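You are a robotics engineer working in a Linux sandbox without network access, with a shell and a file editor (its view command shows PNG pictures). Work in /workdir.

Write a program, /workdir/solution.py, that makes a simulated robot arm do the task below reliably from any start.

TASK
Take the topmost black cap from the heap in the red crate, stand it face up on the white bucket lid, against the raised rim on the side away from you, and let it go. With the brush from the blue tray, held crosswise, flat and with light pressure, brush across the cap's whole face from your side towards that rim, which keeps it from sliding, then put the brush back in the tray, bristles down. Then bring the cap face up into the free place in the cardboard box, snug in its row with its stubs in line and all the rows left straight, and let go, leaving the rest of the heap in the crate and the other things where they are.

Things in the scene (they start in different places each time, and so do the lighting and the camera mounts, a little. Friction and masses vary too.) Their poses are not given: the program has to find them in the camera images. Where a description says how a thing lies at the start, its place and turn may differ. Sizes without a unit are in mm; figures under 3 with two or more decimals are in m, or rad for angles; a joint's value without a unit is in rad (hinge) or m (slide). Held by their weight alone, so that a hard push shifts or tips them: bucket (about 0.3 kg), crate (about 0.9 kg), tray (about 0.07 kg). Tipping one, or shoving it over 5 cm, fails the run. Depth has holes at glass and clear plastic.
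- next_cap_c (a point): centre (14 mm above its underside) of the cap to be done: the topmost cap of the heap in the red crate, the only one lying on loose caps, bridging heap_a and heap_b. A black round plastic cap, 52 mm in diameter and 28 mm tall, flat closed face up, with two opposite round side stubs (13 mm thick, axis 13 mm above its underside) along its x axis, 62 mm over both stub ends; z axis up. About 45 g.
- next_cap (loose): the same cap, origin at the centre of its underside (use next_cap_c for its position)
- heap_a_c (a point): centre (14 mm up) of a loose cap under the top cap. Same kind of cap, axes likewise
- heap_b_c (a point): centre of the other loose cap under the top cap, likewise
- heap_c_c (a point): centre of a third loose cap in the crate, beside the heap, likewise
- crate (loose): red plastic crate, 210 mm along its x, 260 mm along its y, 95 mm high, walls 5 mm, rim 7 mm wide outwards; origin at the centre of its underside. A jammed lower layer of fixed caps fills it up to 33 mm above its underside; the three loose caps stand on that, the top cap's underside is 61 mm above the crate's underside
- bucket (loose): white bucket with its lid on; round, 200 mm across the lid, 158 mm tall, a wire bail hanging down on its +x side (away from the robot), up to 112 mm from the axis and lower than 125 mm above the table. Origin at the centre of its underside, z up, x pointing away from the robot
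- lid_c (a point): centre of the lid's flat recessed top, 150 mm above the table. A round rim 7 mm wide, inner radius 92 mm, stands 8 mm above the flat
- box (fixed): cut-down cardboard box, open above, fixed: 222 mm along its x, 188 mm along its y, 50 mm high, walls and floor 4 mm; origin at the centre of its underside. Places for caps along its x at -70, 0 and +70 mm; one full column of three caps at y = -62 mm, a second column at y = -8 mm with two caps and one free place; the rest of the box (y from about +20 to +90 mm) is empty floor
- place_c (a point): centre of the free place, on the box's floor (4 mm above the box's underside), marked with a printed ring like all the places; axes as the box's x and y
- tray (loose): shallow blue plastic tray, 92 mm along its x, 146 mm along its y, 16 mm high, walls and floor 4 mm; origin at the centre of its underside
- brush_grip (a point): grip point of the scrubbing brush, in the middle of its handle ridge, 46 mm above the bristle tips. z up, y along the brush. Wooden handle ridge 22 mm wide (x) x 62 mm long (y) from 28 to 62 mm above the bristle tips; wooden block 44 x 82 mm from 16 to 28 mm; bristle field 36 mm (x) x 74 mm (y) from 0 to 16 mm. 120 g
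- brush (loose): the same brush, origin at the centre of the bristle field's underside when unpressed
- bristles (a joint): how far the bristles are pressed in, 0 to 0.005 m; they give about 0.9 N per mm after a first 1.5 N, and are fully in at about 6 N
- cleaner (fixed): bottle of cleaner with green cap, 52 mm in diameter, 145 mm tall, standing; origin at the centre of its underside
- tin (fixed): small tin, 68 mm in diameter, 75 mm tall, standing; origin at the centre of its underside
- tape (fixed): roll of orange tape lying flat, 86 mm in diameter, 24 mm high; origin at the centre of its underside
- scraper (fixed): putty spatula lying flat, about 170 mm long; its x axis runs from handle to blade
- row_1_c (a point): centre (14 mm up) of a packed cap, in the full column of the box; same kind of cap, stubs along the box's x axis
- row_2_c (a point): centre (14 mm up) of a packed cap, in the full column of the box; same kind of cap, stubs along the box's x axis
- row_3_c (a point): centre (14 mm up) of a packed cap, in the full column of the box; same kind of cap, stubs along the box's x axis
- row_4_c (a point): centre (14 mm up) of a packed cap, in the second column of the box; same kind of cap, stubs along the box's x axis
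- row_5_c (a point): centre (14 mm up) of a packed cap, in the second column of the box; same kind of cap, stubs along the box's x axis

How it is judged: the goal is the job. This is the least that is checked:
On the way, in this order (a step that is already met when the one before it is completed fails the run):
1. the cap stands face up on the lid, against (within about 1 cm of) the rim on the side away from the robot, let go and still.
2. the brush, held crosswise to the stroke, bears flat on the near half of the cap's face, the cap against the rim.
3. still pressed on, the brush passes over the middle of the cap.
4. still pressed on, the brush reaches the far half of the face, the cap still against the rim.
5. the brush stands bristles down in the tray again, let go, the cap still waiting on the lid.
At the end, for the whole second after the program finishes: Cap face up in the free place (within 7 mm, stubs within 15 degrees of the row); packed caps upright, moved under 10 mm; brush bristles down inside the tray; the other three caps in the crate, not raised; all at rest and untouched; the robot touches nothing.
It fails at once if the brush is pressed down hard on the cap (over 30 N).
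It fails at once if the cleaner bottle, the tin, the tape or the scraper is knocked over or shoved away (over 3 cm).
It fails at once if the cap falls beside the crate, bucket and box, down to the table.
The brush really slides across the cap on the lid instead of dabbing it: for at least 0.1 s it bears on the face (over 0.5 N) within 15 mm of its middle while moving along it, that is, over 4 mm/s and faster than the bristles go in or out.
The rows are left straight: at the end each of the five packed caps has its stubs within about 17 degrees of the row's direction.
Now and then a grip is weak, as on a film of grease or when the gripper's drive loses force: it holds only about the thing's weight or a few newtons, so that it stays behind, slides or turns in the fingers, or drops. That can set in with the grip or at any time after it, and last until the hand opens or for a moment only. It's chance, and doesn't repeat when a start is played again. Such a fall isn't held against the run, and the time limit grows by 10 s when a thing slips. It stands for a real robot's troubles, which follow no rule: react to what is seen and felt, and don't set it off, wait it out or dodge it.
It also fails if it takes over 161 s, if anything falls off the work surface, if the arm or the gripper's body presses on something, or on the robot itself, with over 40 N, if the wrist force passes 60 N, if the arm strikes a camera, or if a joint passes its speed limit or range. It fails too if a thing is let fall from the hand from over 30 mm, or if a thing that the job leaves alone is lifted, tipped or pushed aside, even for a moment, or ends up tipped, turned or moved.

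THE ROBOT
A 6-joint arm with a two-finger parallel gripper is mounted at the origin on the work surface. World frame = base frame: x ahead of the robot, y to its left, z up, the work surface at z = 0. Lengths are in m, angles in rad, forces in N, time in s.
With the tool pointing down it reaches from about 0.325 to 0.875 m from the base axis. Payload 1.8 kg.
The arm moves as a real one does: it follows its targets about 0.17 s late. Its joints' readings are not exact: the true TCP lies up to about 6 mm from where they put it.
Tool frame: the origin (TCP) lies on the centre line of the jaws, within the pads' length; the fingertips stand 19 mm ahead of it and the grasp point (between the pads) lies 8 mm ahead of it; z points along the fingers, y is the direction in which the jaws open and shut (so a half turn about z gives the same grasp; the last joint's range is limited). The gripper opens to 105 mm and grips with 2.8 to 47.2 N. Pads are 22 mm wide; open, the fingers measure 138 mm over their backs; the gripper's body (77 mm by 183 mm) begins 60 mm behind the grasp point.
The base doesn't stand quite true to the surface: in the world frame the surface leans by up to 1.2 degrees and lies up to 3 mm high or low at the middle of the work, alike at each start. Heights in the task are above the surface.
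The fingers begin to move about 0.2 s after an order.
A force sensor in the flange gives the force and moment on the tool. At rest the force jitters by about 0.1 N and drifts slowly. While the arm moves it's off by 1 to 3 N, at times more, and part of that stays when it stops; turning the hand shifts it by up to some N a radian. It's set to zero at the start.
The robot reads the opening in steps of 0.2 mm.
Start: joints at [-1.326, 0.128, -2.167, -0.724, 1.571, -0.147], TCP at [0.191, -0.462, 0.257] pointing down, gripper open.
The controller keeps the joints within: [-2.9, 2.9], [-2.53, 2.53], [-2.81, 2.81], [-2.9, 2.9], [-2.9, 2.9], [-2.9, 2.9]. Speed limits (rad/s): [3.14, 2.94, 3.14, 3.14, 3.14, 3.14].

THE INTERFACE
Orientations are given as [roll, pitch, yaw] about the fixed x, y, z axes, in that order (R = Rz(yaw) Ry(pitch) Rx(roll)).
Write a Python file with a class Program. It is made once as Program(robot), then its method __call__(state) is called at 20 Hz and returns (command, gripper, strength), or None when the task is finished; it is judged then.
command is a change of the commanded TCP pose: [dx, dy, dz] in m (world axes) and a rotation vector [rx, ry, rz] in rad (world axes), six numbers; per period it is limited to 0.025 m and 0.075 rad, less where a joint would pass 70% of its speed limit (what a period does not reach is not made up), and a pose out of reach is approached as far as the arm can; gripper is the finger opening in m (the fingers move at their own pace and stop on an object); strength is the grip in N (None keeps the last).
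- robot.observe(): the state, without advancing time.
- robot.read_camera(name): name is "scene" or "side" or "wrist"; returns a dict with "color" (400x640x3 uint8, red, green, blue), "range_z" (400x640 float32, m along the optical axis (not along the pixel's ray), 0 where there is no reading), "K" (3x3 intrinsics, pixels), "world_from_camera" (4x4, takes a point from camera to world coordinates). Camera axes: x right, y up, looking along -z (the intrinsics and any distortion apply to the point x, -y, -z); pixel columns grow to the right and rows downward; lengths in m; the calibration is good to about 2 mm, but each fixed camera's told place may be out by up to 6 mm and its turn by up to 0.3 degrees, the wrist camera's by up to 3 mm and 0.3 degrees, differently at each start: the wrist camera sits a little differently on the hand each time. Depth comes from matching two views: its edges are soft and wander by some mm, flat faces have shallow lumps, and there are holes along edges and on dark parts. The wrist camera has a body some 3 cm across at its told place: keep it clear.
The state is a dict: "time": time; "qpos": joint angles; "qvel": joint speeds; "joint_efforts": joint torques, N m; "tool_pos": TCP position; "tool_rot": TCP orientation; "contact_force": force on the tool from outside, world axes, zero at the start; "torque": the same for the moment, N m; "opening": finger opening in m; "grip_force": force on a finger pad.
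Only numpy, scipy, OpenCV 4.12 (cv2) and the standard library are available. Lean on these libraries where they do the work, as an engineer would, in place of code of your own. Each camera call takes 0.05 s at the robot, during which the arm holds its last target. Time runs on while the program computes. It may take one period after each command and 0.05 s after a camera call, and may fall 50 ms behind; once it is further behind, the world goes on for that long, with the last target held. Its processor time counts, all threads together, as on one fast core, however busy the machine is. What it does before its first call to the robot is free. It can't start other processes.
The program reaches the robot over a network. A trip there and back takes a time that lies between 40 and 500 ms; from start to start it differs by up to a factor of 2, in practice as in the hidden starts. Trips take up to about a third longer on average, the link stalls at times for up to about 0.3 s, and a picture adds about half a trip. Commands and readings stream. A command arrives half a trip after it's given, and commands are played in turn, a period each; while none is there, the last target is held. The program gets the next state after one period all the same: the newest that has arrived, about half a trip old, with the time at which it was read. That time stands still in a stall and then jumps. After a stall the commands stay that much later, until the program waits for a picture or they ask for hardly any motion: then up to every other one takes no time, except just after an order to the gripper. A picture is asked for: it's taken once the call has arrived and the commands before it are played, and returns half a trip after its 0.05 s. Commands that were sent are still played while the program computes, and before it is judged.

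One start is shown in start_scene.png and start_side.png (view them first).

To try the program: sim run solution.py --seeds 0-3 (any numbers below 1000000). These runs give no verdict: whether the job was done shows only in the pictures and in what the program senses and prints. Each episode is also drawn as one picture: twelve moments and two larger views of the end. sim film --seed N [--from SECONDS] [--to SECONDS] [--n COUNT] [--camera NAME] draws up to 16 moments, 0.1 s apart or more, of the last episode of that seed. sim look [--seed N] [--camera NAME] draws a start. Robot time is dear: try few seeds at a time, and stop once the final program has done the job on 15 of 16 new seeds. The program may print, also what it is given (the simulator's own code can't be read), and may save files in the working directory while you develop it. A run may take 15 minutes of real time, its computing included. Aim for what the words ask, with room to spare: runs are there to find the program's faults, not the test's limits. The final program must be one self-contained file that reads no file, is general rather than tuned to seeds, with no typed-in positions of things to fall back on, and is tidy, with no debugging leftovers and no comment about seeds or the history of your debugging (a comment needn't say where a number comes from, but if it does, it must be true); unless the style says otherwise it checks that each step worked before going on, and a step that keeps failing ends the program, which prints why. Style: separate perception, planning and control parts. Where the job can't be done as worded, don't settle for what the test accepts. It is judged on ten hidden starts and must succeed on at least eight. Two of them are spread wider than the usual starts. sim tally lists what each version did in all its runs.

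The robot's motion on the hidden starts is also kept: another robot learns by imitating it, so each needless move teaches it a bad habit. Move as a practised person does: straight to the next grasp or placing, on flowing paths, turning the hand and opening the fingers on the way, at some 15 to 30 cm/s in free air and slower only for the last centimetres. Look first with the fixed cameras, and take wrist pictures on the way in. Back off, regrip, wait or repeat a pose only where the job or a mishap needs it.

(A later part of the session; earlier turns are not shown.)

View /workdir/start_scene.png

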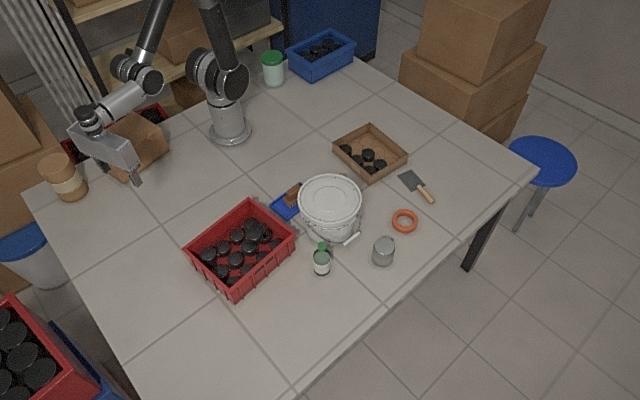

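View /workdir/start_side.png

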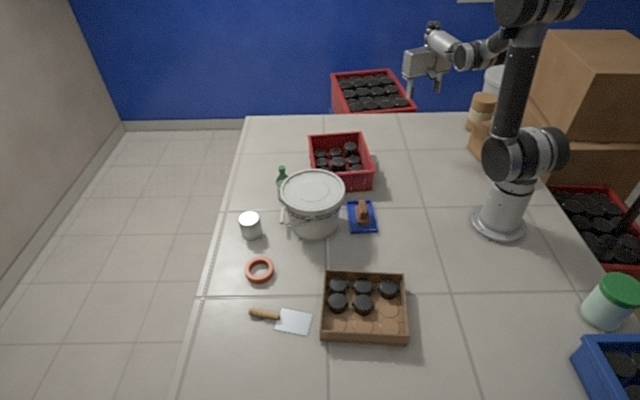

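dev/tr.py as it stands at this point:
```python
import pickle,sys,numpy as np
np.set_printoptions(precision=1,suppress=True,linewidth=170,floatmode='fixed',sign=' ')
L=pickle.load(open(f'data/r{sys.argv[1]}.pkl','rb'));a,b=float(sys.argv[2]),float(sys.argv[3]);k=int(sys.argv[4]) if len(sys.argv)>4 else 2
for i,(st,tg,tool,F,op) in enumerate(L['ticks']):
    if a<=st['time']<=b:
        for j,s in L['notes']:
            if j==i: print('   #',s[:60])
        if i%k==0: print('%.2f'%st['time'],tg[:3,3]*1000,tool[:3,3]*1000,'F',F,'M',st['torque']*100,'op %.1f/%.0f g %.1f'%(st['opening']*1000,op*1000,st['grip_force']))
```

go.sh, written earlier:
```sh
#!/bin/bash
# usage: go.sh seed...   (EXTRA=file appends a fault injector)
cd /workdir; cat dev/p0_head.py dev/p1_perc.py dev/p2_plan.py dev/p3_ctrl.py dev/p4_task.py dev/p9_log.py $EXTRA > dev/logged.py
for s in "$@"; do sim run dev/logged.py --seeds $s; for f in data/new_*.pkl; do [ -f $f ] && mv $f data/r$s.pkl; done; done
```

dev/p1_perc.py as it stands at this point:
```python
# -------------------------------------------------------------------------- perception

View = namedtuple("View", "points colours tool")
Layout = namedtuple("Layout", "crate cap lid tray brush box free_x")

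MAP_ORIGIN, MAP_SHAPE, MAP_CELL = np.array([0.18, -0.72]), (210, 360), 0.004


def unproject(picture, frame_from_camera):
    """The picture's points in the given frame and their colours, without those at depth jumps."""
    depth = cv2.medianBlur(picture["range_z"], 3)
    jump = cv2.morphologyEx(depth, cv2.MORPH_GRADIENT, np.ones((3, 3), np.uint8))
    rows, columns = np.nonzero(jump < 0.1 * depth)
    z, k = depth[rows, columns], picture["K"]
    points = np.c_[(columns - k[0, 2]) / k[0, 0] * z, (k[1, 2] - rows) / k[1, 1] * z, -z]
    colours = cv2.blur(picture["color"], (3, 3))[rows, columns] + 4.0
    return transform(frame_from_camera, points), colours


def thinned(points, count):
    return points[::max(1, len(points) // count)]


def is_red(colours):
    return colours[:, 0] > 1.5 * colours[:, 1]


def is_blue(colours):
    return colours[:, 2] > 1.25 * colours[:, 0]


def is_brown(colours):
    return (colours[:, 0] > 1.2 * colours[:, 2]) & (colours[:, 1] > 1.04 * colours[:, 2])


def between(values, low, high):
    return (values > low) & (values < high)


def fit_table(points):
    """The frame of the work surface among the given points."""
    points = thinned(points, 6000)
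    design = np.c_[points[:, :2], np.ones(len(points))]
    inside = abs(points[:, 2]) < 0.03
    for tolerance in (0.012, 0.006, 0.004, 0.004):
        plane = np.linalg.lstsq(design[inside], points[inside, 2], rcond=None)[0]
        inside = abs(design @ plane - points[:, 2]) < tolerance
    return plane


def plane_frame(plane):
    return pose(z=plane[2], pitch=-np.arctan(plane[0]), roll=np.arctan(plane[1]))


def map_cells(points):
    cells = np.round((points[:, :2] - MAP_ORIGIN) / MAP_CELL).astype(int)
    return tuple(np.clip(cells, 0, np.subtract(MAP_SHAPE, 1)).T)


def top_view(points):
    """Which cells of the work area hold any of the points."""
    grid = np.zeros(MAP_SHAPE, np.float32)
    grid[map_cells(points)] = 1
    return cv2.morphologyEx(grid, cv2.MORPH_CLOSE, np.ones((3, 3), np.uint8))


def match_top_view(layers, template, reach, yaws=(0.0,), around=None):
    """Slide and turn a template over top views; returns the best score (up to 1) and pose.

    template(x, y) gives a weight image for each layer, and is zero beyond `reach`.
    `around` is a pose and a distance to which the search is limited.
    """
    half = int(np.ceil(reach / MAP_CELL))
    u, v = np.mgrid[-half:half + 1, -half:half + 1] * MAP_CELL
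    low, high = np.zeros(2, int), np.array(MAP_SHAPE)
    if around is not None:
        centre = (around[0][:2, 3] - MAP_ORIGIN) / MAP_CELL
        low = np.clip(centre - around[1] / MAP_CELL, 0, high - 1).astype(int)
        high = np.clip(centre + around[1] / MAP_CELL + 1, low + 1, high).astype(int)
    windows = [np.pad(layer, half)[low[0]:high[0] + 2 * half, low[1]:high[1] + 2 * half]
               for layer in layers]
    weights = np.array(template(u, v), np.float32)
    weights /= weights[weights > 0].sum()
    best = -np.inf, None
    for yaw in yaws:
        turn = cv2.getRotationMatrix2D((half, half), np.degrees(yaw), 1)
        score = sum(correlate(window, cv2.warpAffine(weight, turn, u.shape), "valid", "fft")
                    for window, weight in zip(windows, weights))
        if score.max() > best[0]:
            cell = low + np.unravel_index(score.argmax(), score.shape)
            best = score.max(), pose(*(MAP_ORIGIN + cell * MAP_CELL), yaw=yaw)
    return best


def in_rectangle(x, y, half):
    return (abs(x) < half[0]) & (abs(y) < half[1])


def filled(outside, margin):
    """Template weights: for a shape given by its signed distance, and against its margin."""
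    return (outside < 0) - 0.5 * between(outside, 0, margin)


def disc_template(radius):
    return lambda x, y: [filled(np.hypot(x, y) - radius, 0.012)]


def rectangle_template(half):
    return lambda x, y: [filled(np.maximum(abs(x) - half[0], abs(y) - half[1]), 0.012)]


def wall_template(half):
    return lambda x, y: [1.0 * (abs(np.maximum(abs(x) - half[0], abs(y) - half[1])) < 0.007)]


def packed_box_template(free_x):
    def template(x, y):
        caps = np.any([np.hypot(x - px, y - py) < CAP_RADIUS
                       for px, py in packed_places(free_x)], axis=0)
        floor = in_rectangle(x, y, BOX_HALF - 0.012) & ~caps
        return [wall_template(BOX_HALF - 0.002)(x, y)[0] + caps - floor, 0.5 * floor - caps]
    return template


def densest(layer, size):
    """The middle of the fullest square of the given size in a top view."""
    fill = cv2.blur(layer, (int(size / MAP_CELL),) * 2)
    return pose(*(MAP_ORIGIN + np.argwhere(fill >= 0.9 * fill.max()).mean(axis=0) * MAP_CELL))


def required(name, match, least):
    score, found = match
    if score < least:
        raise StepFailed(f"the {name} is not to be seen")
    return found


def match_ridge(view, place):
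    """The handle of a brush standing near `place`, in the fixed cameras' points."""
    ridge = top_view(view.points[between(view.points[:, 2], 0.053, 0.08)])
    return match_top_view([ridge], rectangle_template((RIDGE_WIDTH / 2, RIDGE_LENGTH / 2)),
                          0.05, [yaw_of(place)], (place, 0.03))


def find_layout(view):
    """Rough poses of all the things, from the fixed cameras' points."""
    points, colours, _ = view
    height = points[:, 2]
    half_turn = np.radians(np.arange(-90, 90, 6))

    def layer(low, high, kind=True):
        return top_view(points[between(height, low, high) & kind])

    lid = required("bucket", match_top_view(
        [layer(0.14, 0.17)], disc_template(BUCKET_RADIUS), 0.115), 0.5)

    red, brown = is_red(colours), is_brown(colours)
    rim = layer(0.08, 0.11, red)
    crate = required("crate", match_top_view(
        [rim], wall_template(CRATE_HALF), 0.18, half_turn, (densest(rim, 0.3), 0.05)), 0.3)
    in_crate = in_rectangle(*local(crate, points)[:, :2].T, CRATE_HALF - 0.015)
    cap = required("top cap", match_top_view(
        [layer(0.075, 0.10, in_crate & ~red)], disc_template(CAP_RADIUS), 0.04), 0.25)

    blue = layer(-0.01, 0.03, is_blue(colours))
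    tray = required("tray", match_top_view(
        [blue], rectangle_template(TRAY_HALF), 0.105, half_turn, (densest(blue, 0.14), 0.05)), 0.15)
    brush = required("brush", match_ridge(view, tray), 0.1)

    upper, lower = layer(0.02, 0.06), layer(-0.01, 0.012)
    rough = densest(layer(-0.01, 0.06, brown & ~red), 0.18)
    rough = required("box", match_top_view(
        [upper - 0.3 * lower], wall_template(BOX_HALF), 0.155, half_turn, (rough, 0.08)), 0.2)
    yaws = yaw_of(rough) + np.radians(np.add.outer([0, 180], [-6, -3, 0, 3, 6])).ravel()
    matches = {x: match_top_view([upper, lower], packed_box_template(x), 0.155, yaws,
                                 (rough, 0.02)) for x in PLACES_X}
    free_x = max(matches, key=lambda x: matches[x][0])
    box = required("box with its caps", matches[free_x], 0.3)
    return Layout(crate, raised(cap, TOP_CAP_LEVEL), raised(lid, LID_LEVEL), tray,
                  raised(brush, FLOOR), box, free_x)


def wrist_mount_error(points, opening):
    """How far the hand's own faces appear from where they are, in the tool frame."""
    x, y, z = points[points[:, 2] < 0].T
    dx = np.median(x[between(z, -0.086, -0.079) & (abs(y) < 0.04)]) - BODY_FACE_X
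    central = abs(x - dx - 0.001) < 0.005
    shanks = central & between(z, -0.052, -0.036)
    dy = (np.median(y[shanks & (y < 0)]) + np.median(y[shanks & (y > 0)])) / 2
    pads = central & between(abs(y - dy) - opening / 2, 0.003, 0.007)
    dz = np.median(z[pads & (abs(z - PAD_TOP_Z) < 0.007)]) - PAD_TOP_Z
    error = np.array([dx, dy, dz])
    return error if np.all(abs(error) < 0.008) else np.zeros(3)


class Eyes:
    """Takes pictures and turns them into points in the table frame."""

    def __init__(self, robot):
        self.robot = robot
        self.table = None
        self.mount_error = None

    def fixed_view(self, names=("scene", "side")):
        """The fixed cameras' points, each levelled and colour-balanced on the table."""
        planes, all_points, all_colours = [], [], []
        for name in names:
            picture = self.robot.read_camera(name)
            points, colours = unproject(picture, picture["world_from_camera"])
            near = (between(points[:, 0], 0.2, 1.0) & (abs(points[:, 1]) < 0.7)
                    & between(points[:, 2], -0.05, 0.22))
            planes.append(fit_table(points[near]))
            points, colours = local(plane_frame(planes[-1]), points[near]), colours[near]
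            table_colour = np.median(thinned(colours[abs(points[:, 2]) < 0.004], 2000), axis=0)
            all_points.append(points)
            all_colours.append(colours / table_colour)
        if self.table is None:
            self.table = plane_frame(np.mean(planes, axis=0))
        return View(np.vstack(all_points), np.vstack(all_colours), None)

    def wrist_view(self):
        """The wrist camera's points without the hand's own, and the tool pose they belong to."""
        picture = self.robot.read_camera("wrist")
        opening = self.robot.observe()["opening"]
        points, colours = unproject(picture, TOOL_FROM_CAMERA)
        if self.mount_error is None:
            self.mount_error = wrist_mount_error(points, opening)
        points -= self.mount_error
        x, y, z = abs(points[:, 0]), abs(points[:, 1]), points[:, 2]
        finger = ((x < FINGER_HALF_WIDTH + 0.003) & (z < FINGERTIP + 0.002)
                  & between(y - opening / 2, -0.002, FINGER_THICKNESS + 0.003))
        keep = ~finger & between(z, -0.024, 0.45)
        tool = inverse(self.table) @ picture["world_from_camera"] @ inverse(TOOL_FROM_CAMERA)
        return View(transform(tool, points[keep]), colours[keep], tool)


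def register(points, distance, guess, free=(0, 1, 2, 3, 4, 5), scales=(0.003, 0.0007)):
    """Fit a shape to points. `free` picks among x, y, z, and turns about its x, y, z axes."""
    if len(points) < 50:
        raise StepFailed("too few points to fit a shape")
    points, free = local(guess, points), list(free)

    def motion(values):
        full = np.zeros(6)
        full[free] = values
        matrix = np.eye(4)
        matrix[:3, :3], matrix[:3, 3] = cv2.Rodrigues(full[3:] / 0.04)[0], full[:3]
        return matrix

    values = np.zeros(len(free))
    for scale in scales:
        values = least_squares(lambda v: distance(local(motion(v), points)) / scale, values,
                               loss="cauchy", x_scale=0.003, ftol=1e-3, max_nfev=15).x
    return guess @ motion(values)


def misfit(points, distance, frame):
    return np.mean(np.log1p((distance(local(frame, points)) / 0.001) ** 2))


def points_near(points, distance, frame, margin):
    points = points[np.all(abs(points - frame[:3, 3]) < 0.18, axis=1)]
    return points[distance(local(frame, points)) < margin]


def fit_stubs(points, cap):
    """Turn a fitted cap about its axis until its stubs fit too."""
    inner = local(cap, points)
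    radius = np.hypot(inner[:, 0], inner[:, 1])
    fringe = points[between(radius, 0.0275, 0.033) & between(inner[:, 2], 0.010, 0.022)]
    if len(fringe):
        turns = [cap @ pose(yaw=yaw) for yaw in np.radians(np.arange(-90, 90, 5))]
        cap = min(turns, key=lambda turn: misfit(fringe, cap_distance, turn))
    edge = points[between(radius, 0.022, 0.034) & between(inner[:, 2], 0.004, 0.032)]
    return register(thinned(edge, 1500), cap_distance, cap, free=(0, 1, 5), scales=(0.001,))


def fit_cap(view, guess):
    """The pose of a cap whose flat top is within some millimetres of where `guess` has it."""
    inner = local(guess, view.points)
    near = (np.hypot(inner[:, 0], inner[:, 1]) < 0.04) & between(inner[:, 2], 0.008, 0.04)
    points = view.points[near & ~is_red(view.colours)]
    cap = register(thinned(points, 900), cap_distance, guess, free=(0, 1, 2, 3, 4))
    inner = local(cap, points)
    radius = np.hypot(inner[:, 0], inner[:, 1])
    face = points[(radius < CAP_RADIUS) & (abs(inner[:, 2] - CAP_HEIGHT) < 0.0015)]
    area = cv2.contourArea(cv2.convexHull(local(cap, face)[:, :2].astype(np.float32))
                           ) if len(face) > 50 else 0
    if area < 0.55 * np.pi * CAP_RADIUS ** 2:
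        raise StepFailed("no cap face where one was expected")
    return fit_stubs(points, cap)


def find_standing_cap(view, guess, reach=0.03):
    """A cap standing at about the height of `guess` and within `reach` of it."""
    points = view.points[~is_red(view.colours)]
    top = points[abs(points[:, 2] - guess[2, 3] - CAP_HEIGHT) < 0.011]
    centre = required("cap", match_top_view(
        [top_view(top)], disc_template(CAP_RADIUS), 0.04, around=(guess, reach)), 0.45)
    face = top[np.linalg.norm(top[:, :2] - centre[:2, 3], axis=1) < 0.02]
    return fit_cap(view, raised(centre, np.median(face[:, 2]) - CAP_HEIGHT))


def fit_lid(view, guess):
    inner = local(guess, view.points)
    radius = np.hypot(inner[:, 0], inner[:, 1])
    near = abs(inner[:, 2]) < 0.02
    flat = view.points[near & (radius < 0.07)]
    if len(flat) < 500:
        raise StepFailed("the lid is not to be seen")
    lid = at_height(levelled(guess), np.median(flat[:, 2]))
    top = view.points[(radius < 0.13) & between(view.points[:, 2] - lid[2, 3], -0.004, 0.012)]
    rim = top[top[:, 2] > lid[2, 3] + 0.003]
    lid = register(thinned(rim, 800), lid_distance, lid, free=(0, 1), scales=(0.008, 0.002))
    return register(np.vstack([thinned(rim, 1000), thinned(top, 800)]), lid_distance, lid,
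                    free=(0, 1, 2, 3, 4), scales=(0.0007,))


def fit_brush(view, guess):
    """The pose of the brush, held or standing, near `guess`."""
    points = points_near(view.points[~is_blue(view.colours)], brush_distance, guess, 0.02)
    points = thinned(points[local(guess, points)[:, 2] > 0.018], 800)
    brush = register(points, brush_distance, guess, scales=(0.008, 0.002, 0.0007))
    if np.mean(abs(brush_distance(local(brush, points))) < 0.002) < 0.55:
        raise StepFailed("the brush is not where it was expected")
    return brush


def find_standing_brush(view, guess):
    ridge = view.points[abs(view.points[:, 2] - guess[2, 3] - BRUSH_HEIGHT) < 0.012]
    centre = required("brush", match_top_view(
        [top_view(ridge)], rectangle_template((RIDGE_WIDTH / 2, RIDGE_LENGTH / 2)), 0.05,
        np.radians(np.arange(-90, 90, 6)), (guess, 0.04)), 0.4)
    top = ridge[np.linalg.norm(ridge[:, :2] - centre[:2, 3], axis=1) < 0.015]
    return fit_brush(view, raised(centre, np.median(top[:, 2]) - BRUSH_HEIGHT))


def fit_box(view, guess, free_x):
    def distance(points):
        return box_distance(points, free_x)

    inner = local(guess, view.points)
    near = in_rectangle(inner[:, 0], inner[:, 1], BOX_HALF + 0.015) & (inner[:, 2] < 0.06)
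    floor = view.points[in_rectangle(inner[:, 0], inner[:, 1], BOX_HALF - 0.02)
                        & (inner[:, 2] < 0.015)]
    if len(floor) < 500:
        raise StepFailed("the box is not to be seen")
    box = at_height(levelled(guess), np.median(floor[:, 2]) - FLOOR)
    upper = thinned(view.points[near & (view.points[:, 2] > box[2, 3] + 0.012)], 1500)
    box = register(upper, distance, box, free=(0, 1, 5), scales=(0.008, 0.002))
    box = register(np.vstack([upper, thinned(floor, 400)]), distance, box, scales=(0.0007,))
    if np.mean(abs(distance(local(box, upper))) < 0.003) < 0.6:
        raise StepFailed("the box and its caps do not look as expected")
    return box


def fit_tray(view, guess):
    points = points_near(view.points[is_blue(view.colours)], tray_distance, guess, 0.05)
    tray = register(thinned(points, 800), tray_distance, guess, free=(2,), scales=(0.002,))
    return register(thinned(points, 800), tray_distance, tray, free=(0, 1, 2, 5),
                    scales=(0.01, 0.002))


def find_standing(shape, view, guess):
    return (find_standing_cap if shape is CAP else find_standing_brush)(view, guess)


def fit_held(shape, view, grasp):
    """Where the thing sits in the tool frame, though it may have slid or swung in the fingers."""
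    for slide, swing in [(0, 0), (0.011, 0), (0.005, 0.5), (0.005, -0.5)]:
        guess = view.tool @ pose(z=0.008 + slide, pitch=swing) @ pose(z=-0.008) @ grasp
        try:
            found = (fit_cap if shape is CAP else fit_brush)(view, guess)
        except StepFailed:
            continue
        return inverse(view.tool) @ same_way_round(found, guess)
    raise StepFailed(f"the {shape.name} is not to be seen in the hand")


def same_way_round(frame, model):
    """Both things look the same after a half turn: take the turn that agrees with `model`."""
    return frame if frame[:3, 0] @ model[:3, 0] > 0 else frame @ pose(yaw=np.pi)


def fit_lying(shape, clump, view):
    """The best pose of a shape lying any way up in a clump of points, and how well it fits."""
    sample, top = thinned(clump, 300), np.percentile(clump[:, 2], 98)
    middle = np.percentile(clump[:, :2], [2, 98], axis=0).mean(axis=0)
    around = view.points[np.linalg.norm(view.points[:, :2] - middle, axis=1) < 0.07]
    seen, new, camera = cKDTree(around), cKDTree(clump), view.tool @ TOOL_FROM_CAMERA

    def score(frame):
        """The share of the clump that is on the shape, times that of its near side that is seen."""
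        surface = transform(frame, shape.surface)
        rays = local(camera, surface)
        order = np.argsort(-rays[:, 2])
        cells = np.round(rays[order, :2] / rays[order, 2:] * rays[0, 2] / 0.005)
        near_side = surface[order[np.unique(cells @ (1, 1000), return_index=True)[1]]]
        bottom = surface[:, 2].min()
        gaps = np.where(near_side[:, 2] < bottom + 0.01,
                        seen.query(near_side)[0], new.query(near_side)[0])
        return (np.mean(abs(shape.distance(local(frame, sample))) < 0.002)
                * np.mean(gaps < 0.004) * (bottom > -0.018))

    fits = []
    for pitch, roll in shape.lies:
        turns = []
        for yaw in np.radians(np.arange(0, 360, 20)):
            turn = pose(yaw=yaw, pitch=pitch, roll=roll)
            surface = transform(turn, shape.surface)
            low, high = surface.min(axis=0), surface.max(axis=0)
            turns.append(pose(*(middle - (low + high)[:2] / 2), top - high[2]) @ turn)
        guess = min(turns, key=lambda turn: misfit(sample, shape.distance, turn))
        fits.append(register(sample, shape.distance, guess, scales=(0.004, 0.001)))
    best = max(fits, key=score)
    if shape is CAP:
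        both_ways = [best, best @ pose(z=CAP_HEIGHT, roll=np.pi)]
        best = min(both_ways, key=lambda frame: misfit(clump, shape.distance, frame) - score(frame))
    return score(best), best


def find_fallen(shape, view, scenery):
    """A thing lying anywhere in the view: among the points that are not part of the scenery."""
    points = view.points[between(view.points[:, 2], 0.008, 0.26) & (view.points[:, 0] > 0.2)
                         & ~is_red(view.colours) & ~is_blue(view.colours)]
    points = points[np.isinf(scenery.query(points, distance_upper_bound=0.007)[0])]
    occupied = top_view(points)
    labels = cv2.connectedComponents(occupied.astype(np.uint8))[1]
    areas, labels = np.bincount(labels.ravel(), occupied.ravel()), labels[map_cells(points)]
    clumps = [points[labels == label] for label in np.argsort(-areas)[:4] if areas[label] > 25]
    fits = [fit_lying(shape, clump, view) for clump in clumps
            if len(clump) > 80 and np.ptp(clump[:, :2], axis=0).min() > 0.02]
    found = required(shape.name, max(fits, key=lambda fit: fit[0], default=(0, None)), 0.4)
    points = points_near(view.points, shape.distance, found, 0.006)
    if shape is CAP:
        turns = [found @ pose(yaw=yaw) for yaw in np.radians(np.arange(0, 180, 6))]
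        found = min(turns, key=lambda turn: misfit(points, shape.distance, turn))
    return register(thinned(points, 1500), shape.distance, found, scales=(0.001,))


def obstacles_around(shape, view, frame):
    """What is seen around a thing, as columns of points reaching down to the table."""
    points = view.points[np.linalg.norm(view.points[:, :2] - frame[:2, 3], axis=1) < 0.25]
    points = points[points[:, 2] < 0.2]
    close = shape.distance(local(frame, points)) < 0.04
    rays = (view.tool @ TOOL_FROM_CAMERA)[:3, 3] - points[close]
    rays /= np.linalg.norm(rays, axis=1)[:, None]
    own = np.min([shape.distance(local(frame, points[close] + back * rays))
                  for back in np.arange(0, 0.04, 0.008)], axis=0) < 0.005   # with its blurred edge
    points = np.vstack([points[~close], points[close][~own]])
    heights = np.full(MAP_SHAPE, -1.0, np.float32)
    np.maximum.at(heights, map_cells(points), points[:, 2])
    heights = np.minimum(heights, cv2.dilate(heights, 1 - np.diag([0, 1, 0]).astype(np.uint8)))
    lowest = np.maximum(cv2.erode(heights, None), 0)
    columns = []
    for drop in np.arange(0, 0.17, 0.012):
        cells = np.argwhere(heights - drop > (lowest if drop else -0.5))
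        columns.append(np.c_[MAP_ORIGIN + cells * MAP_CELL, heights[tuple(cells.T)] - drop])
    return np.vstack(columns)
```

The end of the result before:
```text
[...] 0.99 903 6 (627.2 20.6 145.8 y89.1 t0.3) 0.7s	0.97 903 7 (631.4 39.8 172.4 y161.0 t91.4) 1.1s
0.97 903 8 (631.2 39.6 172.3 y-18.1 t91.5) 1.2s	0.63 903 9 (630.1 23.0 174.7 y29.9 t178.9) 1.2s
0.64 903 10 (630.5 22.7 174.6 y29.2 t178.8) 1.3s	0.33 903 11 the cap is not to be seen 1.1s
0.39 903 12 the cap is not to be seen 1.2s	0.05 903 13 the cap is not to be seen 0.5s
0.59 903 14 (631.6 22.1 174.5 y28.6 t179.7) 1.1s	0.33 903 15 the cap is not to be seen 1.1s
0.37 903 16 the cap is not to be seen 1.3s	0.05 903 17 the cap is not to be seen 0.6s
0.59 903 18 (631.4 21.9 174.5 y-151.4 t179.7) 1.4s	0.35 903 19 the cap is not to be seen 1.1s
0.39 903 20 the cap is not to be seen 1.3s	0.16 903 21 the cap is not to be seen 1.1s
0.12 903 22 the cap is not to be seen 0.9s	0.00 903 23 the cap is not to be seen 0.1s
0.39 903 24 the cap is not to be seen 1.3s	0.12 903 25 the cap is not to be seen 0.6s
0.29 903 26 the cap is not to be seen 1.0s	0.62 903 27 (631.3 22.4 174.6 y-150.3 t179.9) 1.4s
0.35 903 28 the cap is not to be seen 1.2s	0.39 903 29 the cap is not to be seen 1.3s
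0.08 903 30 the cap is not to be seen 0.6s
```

```bash
cd /workdir; sed -i 's/default=(0, None)), 0.4)/default=(0, None)), 0.46)/' dev/p1_perc.py; dev/go.sh 4 2 9 6
```

```text
seed 4: ran (48.23 s, 0.97 s of it while the program computed)
  peaks (forces smoothed over 0.04 s; joint_speed as a share of its limit): {'wrist_N': 9.87, 'joint_speed': 0.42}
  printed:
    3.4 located cap (510.8 -249.2 56.3 y4.3 t0.5)
    3.4 grasp (510.8 -249.4 88.3 y4.3 t0.5) 0.0720 0.0095
    10.0 held (-1.1 0.9 -34.1 y-0.0 t0.3) (-1.7 0.3 -34.2 y-0.3 t0.5)
    10.0 lid (598.6 -0.8 145.5 y-0.0 t0.3)
    14.6 located brush (436.9 51.7 -0.1 y-2.9 t0.5)
    14.6 grasp (437.3 51.6 53.9 y-2.9 t0.5) 0.0860 0.0138
    19.6 held (2.0 0.2 -54.6 y-0.0 t0.1) (2.2 -1.4 -54.4 y-0.5 t0.1)
    19.6 cap on lid (62.9 0.3 -0.7 y-88.6 t0.3)
    24.0 stroke [ 0.2  0.4 -0.6  1.7  2.2  2.6  2.9  3.3  3.1  2.6  2.7  2.8]
    26.0 held (2.2 -1.4 -54.4 y-0.5 t0.1) (2.1 -2.4 -54.4 y-0.5 t0.3)
    26.0 tray (438.8 57.5 -4.1 y-2.6 t0.0) (438.7 57.2 -4.1 y-2.4 t0.0)
    30.9 ridge side 0.8337
    30.9 located cap (662.5 -0.9 144.4 y-89.4 t0.5)
    30.9 grasp (662.6 -1.1 176.4 y-89.4 t0.5) 0.0720 0.0044
    34.4 s, pack the cap: the grip went weak.
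    39.4 held (0.0 -0.0 -32.0 y-0.0 t0.0) (-0.5 0.2 -33.2 y-0.2 t0.3)
    39.4 box (502.6 291.1 -5.5 y0.4 t0.5) -0.0700
    45.7 packed (-68.5 -10.3 3.2 y3.9 t0.4)
    Done: the cap is brushed and packed, and the brush is back in its tray.
seed 4 drawn, picture: /workdir/pics/film_24_4.png
1 run
seed 2: ran (50.18 s, 1.02 s of it while the program computed)
  peaks (forces smoothed over 0.04 s; joint_speed as a share of its limit): {'wrist_N': 13.0, 'joint_speed': 0.42}
  printed:
    3.3 located cap (472.9 -338.4 59.1 y17.5 t0.4)
    3.3 grasp (473.1 -338.4 91.1 y17.5 t0.4) 0.0720 0.0116
    10.4 held (-0.5 1.1 -33.9 y-0.0 t0.2) (-0.2 -0.4 -33.6 y-0.5 t0.3)
    10.4 lid (525.8 91.2 147.2 y-0.0 t0.4)
    14.2 located brush (548.2 -117.4 1.6 y-3.2 t0.6)
    14.2 grasp (548.7 -117.2 55.6 y86.8 t0.6) 0.0460 0.0233
    17.3 s, brush the cap: the grip went weak.
    21.5 held (-0.0 0.0 -54.0 y-90.0 t0.0) (-0.1 0.6 -54.2 y-90.4 t0.5)
    21.5 cap on lid (62.5 0.6 -0.7 y-89.5 t0.4)
    25.9 stroke [ 0.  -0.4  0.1  1.7  2.1  1.8  2.5  2.2  2.   3.3  2.7  2.3]
    27.7 held (-0.1 0.6 -54.2 y-90.4 t0.5) (-0.1 0.9 -54.2 y-89.6 t0.3)
    27.7 tray (544.8 -113.5 -2.4 y1.3 t0.0) (544.6 -113.2 -2.2 y1.3 t0.0)
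    32.0 ridge side 0.0400
    32.0 ridge scene 0.7815
    32.0 located cap (588.7 91.5 146.0 y-89.0 t0.6)
    32.0 grasp (588.9 91.8 178.0 y91.0 t0.6) 0.0720 0.0040
    36.5 s, pack the cap: the grip went weak.
    41.5 held (0.0 -0.0 -32.0 y-180.0 t0.0) (-0.3 -0.5 -33.4 y-179.8 t0.2)
    41.5 box (549.7 396.5 -5.0 y-0.4 t0.5) 0.0000
    47.6 packed (0.3 -10.6 3.4 y-0.4 t0.8)
    Done: the cap is brushed and packed, and the brush is back in its tray.
seed 2 drawn, picture: /workdir/pics/film_25_2.png
1 run
seed 9: ran (45.8 s, 1.12 s of it while the program computed)
  peaks (forces smoothed over 0.04 s; joint_speed as a share of its limit): {'wrist_N': 6.26, 'joint_speed': 0.42}
  printed:
    3.6 located cap (566.3 -210.4 60.7 y10.3 t0.4)
    3.6 grasp (566.5 -210.3 92.7 y10.3 t0.4) 0.0720 0.0115
    9.8 held (-1.3 -0.4 -33.7 y-0.1 t0.2) (-1.0 -0.2 -33.7 y0.2 t0.2)
    9.8 lid (685.1 -12.8 149.1 y-0.0 t0.2)
    14.4 located brush (503.2 -1.3 3.9 y-7.2 t0.2)
    14.4 grasp (503.2 -1.1 57.9 y-7.2 t0.2) 0.0860 0.0170
    19.3 held (1.7 0.4 -54.7 y0.1 t0.0) (1.2 1.0 -54.4 y0.1 t0.5)
    19.3 cap on lid (63.6 1.3 -0.7 y87.7 t0.2)
    23.5 stroke [0.4 0.1 0.7 1.4 2.4 2.5 2.7 3.2 2.4 2.4 2.5 2.7]
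    25.6 held (1.2 1.0 -54.4 y0.1 t0.5) (1.2 2.1 -54.4 y0.1 t0.4)
    25.6 tray (501.7 16.4 -0.2 y-3.3 t0.0) (501.4 16.3 -0.1 y-3.7 t0.0)
    30.5 ridge side 0.8529
    30.5 located cap (748.8 -13.6 148.1 y-89.4 t0.4)
    30.5 grasp (749.0 -13.5 180.1 y-89.4 t0.4) 0.0720 0.0038
    37.3 held (0.3 -0.3 -33.3 y-0.1 t0.1) (0.5 -0.3 -32.7 y0.1 t0.4)
    37.3 box (428.0 422.9 -2.6 y4.3 t0.2) 0.0000
    43.4 packed (1.8 -9.9 3.3 y-2.5 t0.5)
    Done: the cap is brushed and packed, and the brush is back in its tray.
seed 9 drawn, picture: /workdir/pics/film_26_9.png
1 run
seed 6: ran (47.25 s, 0.86 s of it while the program computed)
  peaks (forces smoothed over 0.04 s; joint_speed as a share of its limit): {'wrist_N': 8.03, 'joint_speed': 0.31}
  printed:
    3.9 located cap (597.8 -205.7 55.0 y-91.2 t0.7)
    3.9 grasp (597.8 -206.1 87.0 y-91.2 t0.7) 0.0720 0.0225
    7.0 s, stand cap on lid: the grip went weak.
    11.4 held (0.0 -0.0 -32.0 y0.0 t0.0) (2.0 -0.1 -33.5 y0.4 t0.1)
    11.4 lid (702.8 68.2 143.7 y0.0 t0.4)
    15.4 located brush (530.5 -7.8 -0.5 y-3.4 t0.3)
    15.4 grasp (530.3 -11.3 52.9 y-93.4 t23.3) 0.0460 0.0172
    20.8 held (18.0 1.0 -51.6 y90.0 t22.8) (19.0 -1.0 -51.5 y89.8 t22.8)
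    20.8 cap on lid (64.6 -0.2 -0.8 y87.9 t0.6)
    25.3 stroke [-0.1 -0.3  0.3 -0.2  1.3  2.1  2.2  2.4  2.7  2.2  2.3  2.6]
    27.4 held (19.0 -1.0 -51.5 y89.8 t22.8) (19.0 -1.0 -51.5 y90.3 t22.8)
    27.4 tray (528.0 8.3 -4.1 y-3.0 t0.0) (527.8 8.3 -4.6 y-3.3 t0.0)
    31.9 ridge side 0.8040
    31.9 located cap (767.4 68.5 142.5 y-90.7 t0.3)
    31.9 grasp (767.5 68.3 174.5 y-90.7 t0.3) 0.0720 0.0037
    38.5 held (1.3 -0.1 -33.4 y-0.1 t0.1) (1.9 -0.3 -33.5 y0.5 t0.3)
    38.5 box (393.1 273.8 -3.8 y-7.4 t0.9) -0.0700
    44.6 packed (-69.9 -11.3 3.2 y3.6 t0.4)
    Done: the cap is brushed and packed, and the brush is back in its tray.
seed 6 drawn, picture: /workdir/pics/film_27_6.png
1 run
```

```bash
cd /workdir; python3 dev/tr.py 4 11.6 13.4 2 | cut -c1-125; echo;  python3 dev/tr.py 2 11.9 13.6 2 | cut -c1-125; sim film --seed 4 --from 14.5 --to 29.5 --n 16 --camera side
```

```text
11.66 [ 661.0    0.7  181.4] [666.2  -3.4 224.9] F [ 6.9  3.3 -0.2] M [ 12.7 -19.4   9.7] op 51.5/0 g 20.0
11.76 [ 662.9    0.7  180.2] [666.1  -2.9 223.6] F [ 6.5  3.3 -0.4] M [ 11.4 -16.9   8.8] op 51.5/0 g 20.0
11.86 [ 664.1    0.7  179.6] [665.6  -1.9 218.7] F [ 7.0  2.6  0.9] M [ 11.8 -21.0   8.7] op 51.5/0 g 20.0
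11.93 [ 664.4    0.7  179.4] [663.6  -1.0 211.6] F [ 6.2  2.7  0.9] M [ 13.2 -18.0   8.8] op 51.5/0 g 20.0
12.03 [ 664.4    0.7  179.4] [661.6  -0.2 201.2] F [ 6.9  2.7 -0.2] M [ 14.5 -19.7   8.5] op 51.5/0 g 20.0
12.09 [ 664.4    0.7  179.4] [660.9  -0.0 195.2] F [ 7.2  3.0 -0.1] M [ 11.6 -20.6   9.8] op 51.5/65 g 20.0
12.24 [ 664.4    0.7  179.4] [ 660.5    0.1  187.6] F [ 7.2  3.7 -0.6] M [ 12.2 -20.1   8.6] op 51.5/65 g 20.0
12.35 [ 664.4    0.7  179.4] [ 660.8    0.1  185.2] F [ 7.2  3.2  0.3] M [ 12.1 -19.0   9.8] op 51.5/65 g 20.0
12.46 [ 664.4    0.7  182.1] [ 661.2    0.1  182.4] F [ 7.2  2.9 -0.1] M [ 13.8 -22.6   9.3] op 51.5/65 g 20.0
12.56 [ 664.2    0.7  189.0] [ 660.8    0.2  179.0] F [ 6.8  3.0 -0.6] M [ 12.1 -20.8   8.4] op 51.5/65 g 20.0
12.67 [ 661.7    1.3  195.3] [ 661.9    0.1  178.7] F [ 5.4  3.4  6.3] M [14.7 -0.3  8.4] op 51.5/65 g 20.0
12.75 [ 655.1    2.8  200.5] [ 662.2    0.1  178.7] F [ 5.1  3.2  5.9] M [ 13.9   2.2   9.9] op 51.5/65 g 20.0
12.85 [ 645.0    5.1  204.0] [ 662.3    0.1  178.6] F [ 6.4  3.0  4.1] M [ 12.7 -15.6   9.2] op 51.7/65 g 3.0
12.94 [ 631.6    8.1  206.0] [ 662.1    0.1  178.0] F [ 6.3  2.9 -0.3] M [ 11.7 -18.1   8.3] op 61.7/65 g 0.0
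13.06 [ 616.2   11.5  206.5] [663.3  -0.0 178.9] F [ 6.3  2.9 -0.0] M [ 12.2 -19.4   8.8] op 65.1/65 g 0.0
13.15 [ 600.8   15.0  206.5] [664.5  -0.2 180.2] F [ 7.0  3.1  0.4] M [ 11.6 -22.7   8.4] op 65.3/65 g 0.0
13.27 [ 585.5   18.4  206.5] [ 663.4    0.1  181.1] F [ 6.8  3.4 -0.1] M [ 13.0 -20.7   8.6] op 65.5/65 g 0.0
13.37 [ 570.1   21.9  206.5] [ 662.5    0.1  188.4] F [ 6.4  3.4 -0.4] M [  8.4 -19.8   9.6] op 65.5/65 g 0.0

11.99 [ 587.1   91.4  183.8] [ 598.4   91.8  224.8] F [-3.1  1.8 -0.1] M [ 0.7 -1.7  2.2] op 51.5/0 g 20.0
12.04 [ 588.7   91.4  181.6] [ 598.4   91.8  224.7] F [-3.0  1.6 -0.3] M [ 2.2 -0.2  0.9] op 51.5/0 g 20.0
12.16 [ 590.2   91.4  180.8] [ 596.8   91.8  222.2] F [-2.5  2.5  0.1] M [ 1.2 -2.2  2.9] op 51.5/0 g 20.0
12.29 [ 591.0   91.4  180.4] [ 591.0   91.5  210.9] F [-2.8  1.8 -0.3] M [ 1.6  1.1  2.1] op 51.5/0 g 20.0
12.38 [ 591.0   91.4  180.4] [ 588.4   91.5  200.9] F [-3.3  2.2 -0.2] M [ 0.9 -1.7  1.9] op 51.5/0 g 20.0
12.47 [ 591.0   91.4  180.4] [ 587.3   91.5  193.5] F [-3.1  1.4 -0.7] M [ 0.8 -1.1  2.4] op 51.5/65 g 20.0
12.56 [ 591.0   91.4  180.4] [ 587.0   91.6  188.9] F [-3.0  2.1 -0.4] M [ 1.3 -0.6  2.2] op 51.5/65 g 20.0
12.69 [ 591.0   91.4  180.4] [ 587.4   91.6  185.9] F [-3.1  1.7  0.2] M [ 0.8 -1.0  3.1] op 51.5/65 g 20.0
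12.79 [ 591.0   91.4  181.1] [ 587.9   91.7  183.5] F [-3.0  2.3 -0.0] M [ 0.7 -1.7  2.4] op 51.5/65 g 20.0
12.88 [ 591.0   91.4  186.5] [ 587.7   91.7  180.8] F [-2.8  2.5 -0.1] M [ 0.6 -2.7  3.3] op 51.5/65 g 20.0
12.98 [ 590.7   90.0  193.5] [ 588.2   91.7  179.8] F [-4.6  1.9  7.7] M [  0.1  17.5   3.2] op 51.5/65 g 20.0
13.08 [ 589.2   82.6  199.5] [ 588.5   91.7  179.8] F [-3.7  2.0  4.5] M [  3.0  11.5   2.7] op 51.5/65 g 20.0
13.18 [ 586.2   68.6  204.0] [ 588.6   91.8  179.8] F [-4.6  2.1  5.3] M [  0.1  18.5   1.7] op 51.5/65 g 20.0
13.28 [ 582.0   48.7  206.8] [ 588.6   91.8  179.6] F [-2.4  2.2  0.5] M [ 1.1 -3.6  2.9] op 56.7/65 g 0.0
13.38 [ 576.7   23.7  208.1] [ 588.9   91.8  179.4] F [-2.7  2.1 -0.2] M [ 2.0 -1.4  2.5] op 64.1/65 g 0.0
13.49 [571.2  -2.4 208.2] [ 590.6   91.8  180.9] F [-3.1  2.2  0.0] M [ 1.9  0.3  2.9] op 65.3/46 g 0.0
13.59 [565.7 -28.6 208.2] [ 590.5   91.8  181.0] F [-3.5  1.6 -0.9] M [ 2.2 -0.8  3.5] op 65.5/46 g 0.0
picture: /workdir/pics/part_0_4.png
```

View /workdir/pics/part_0_4.png

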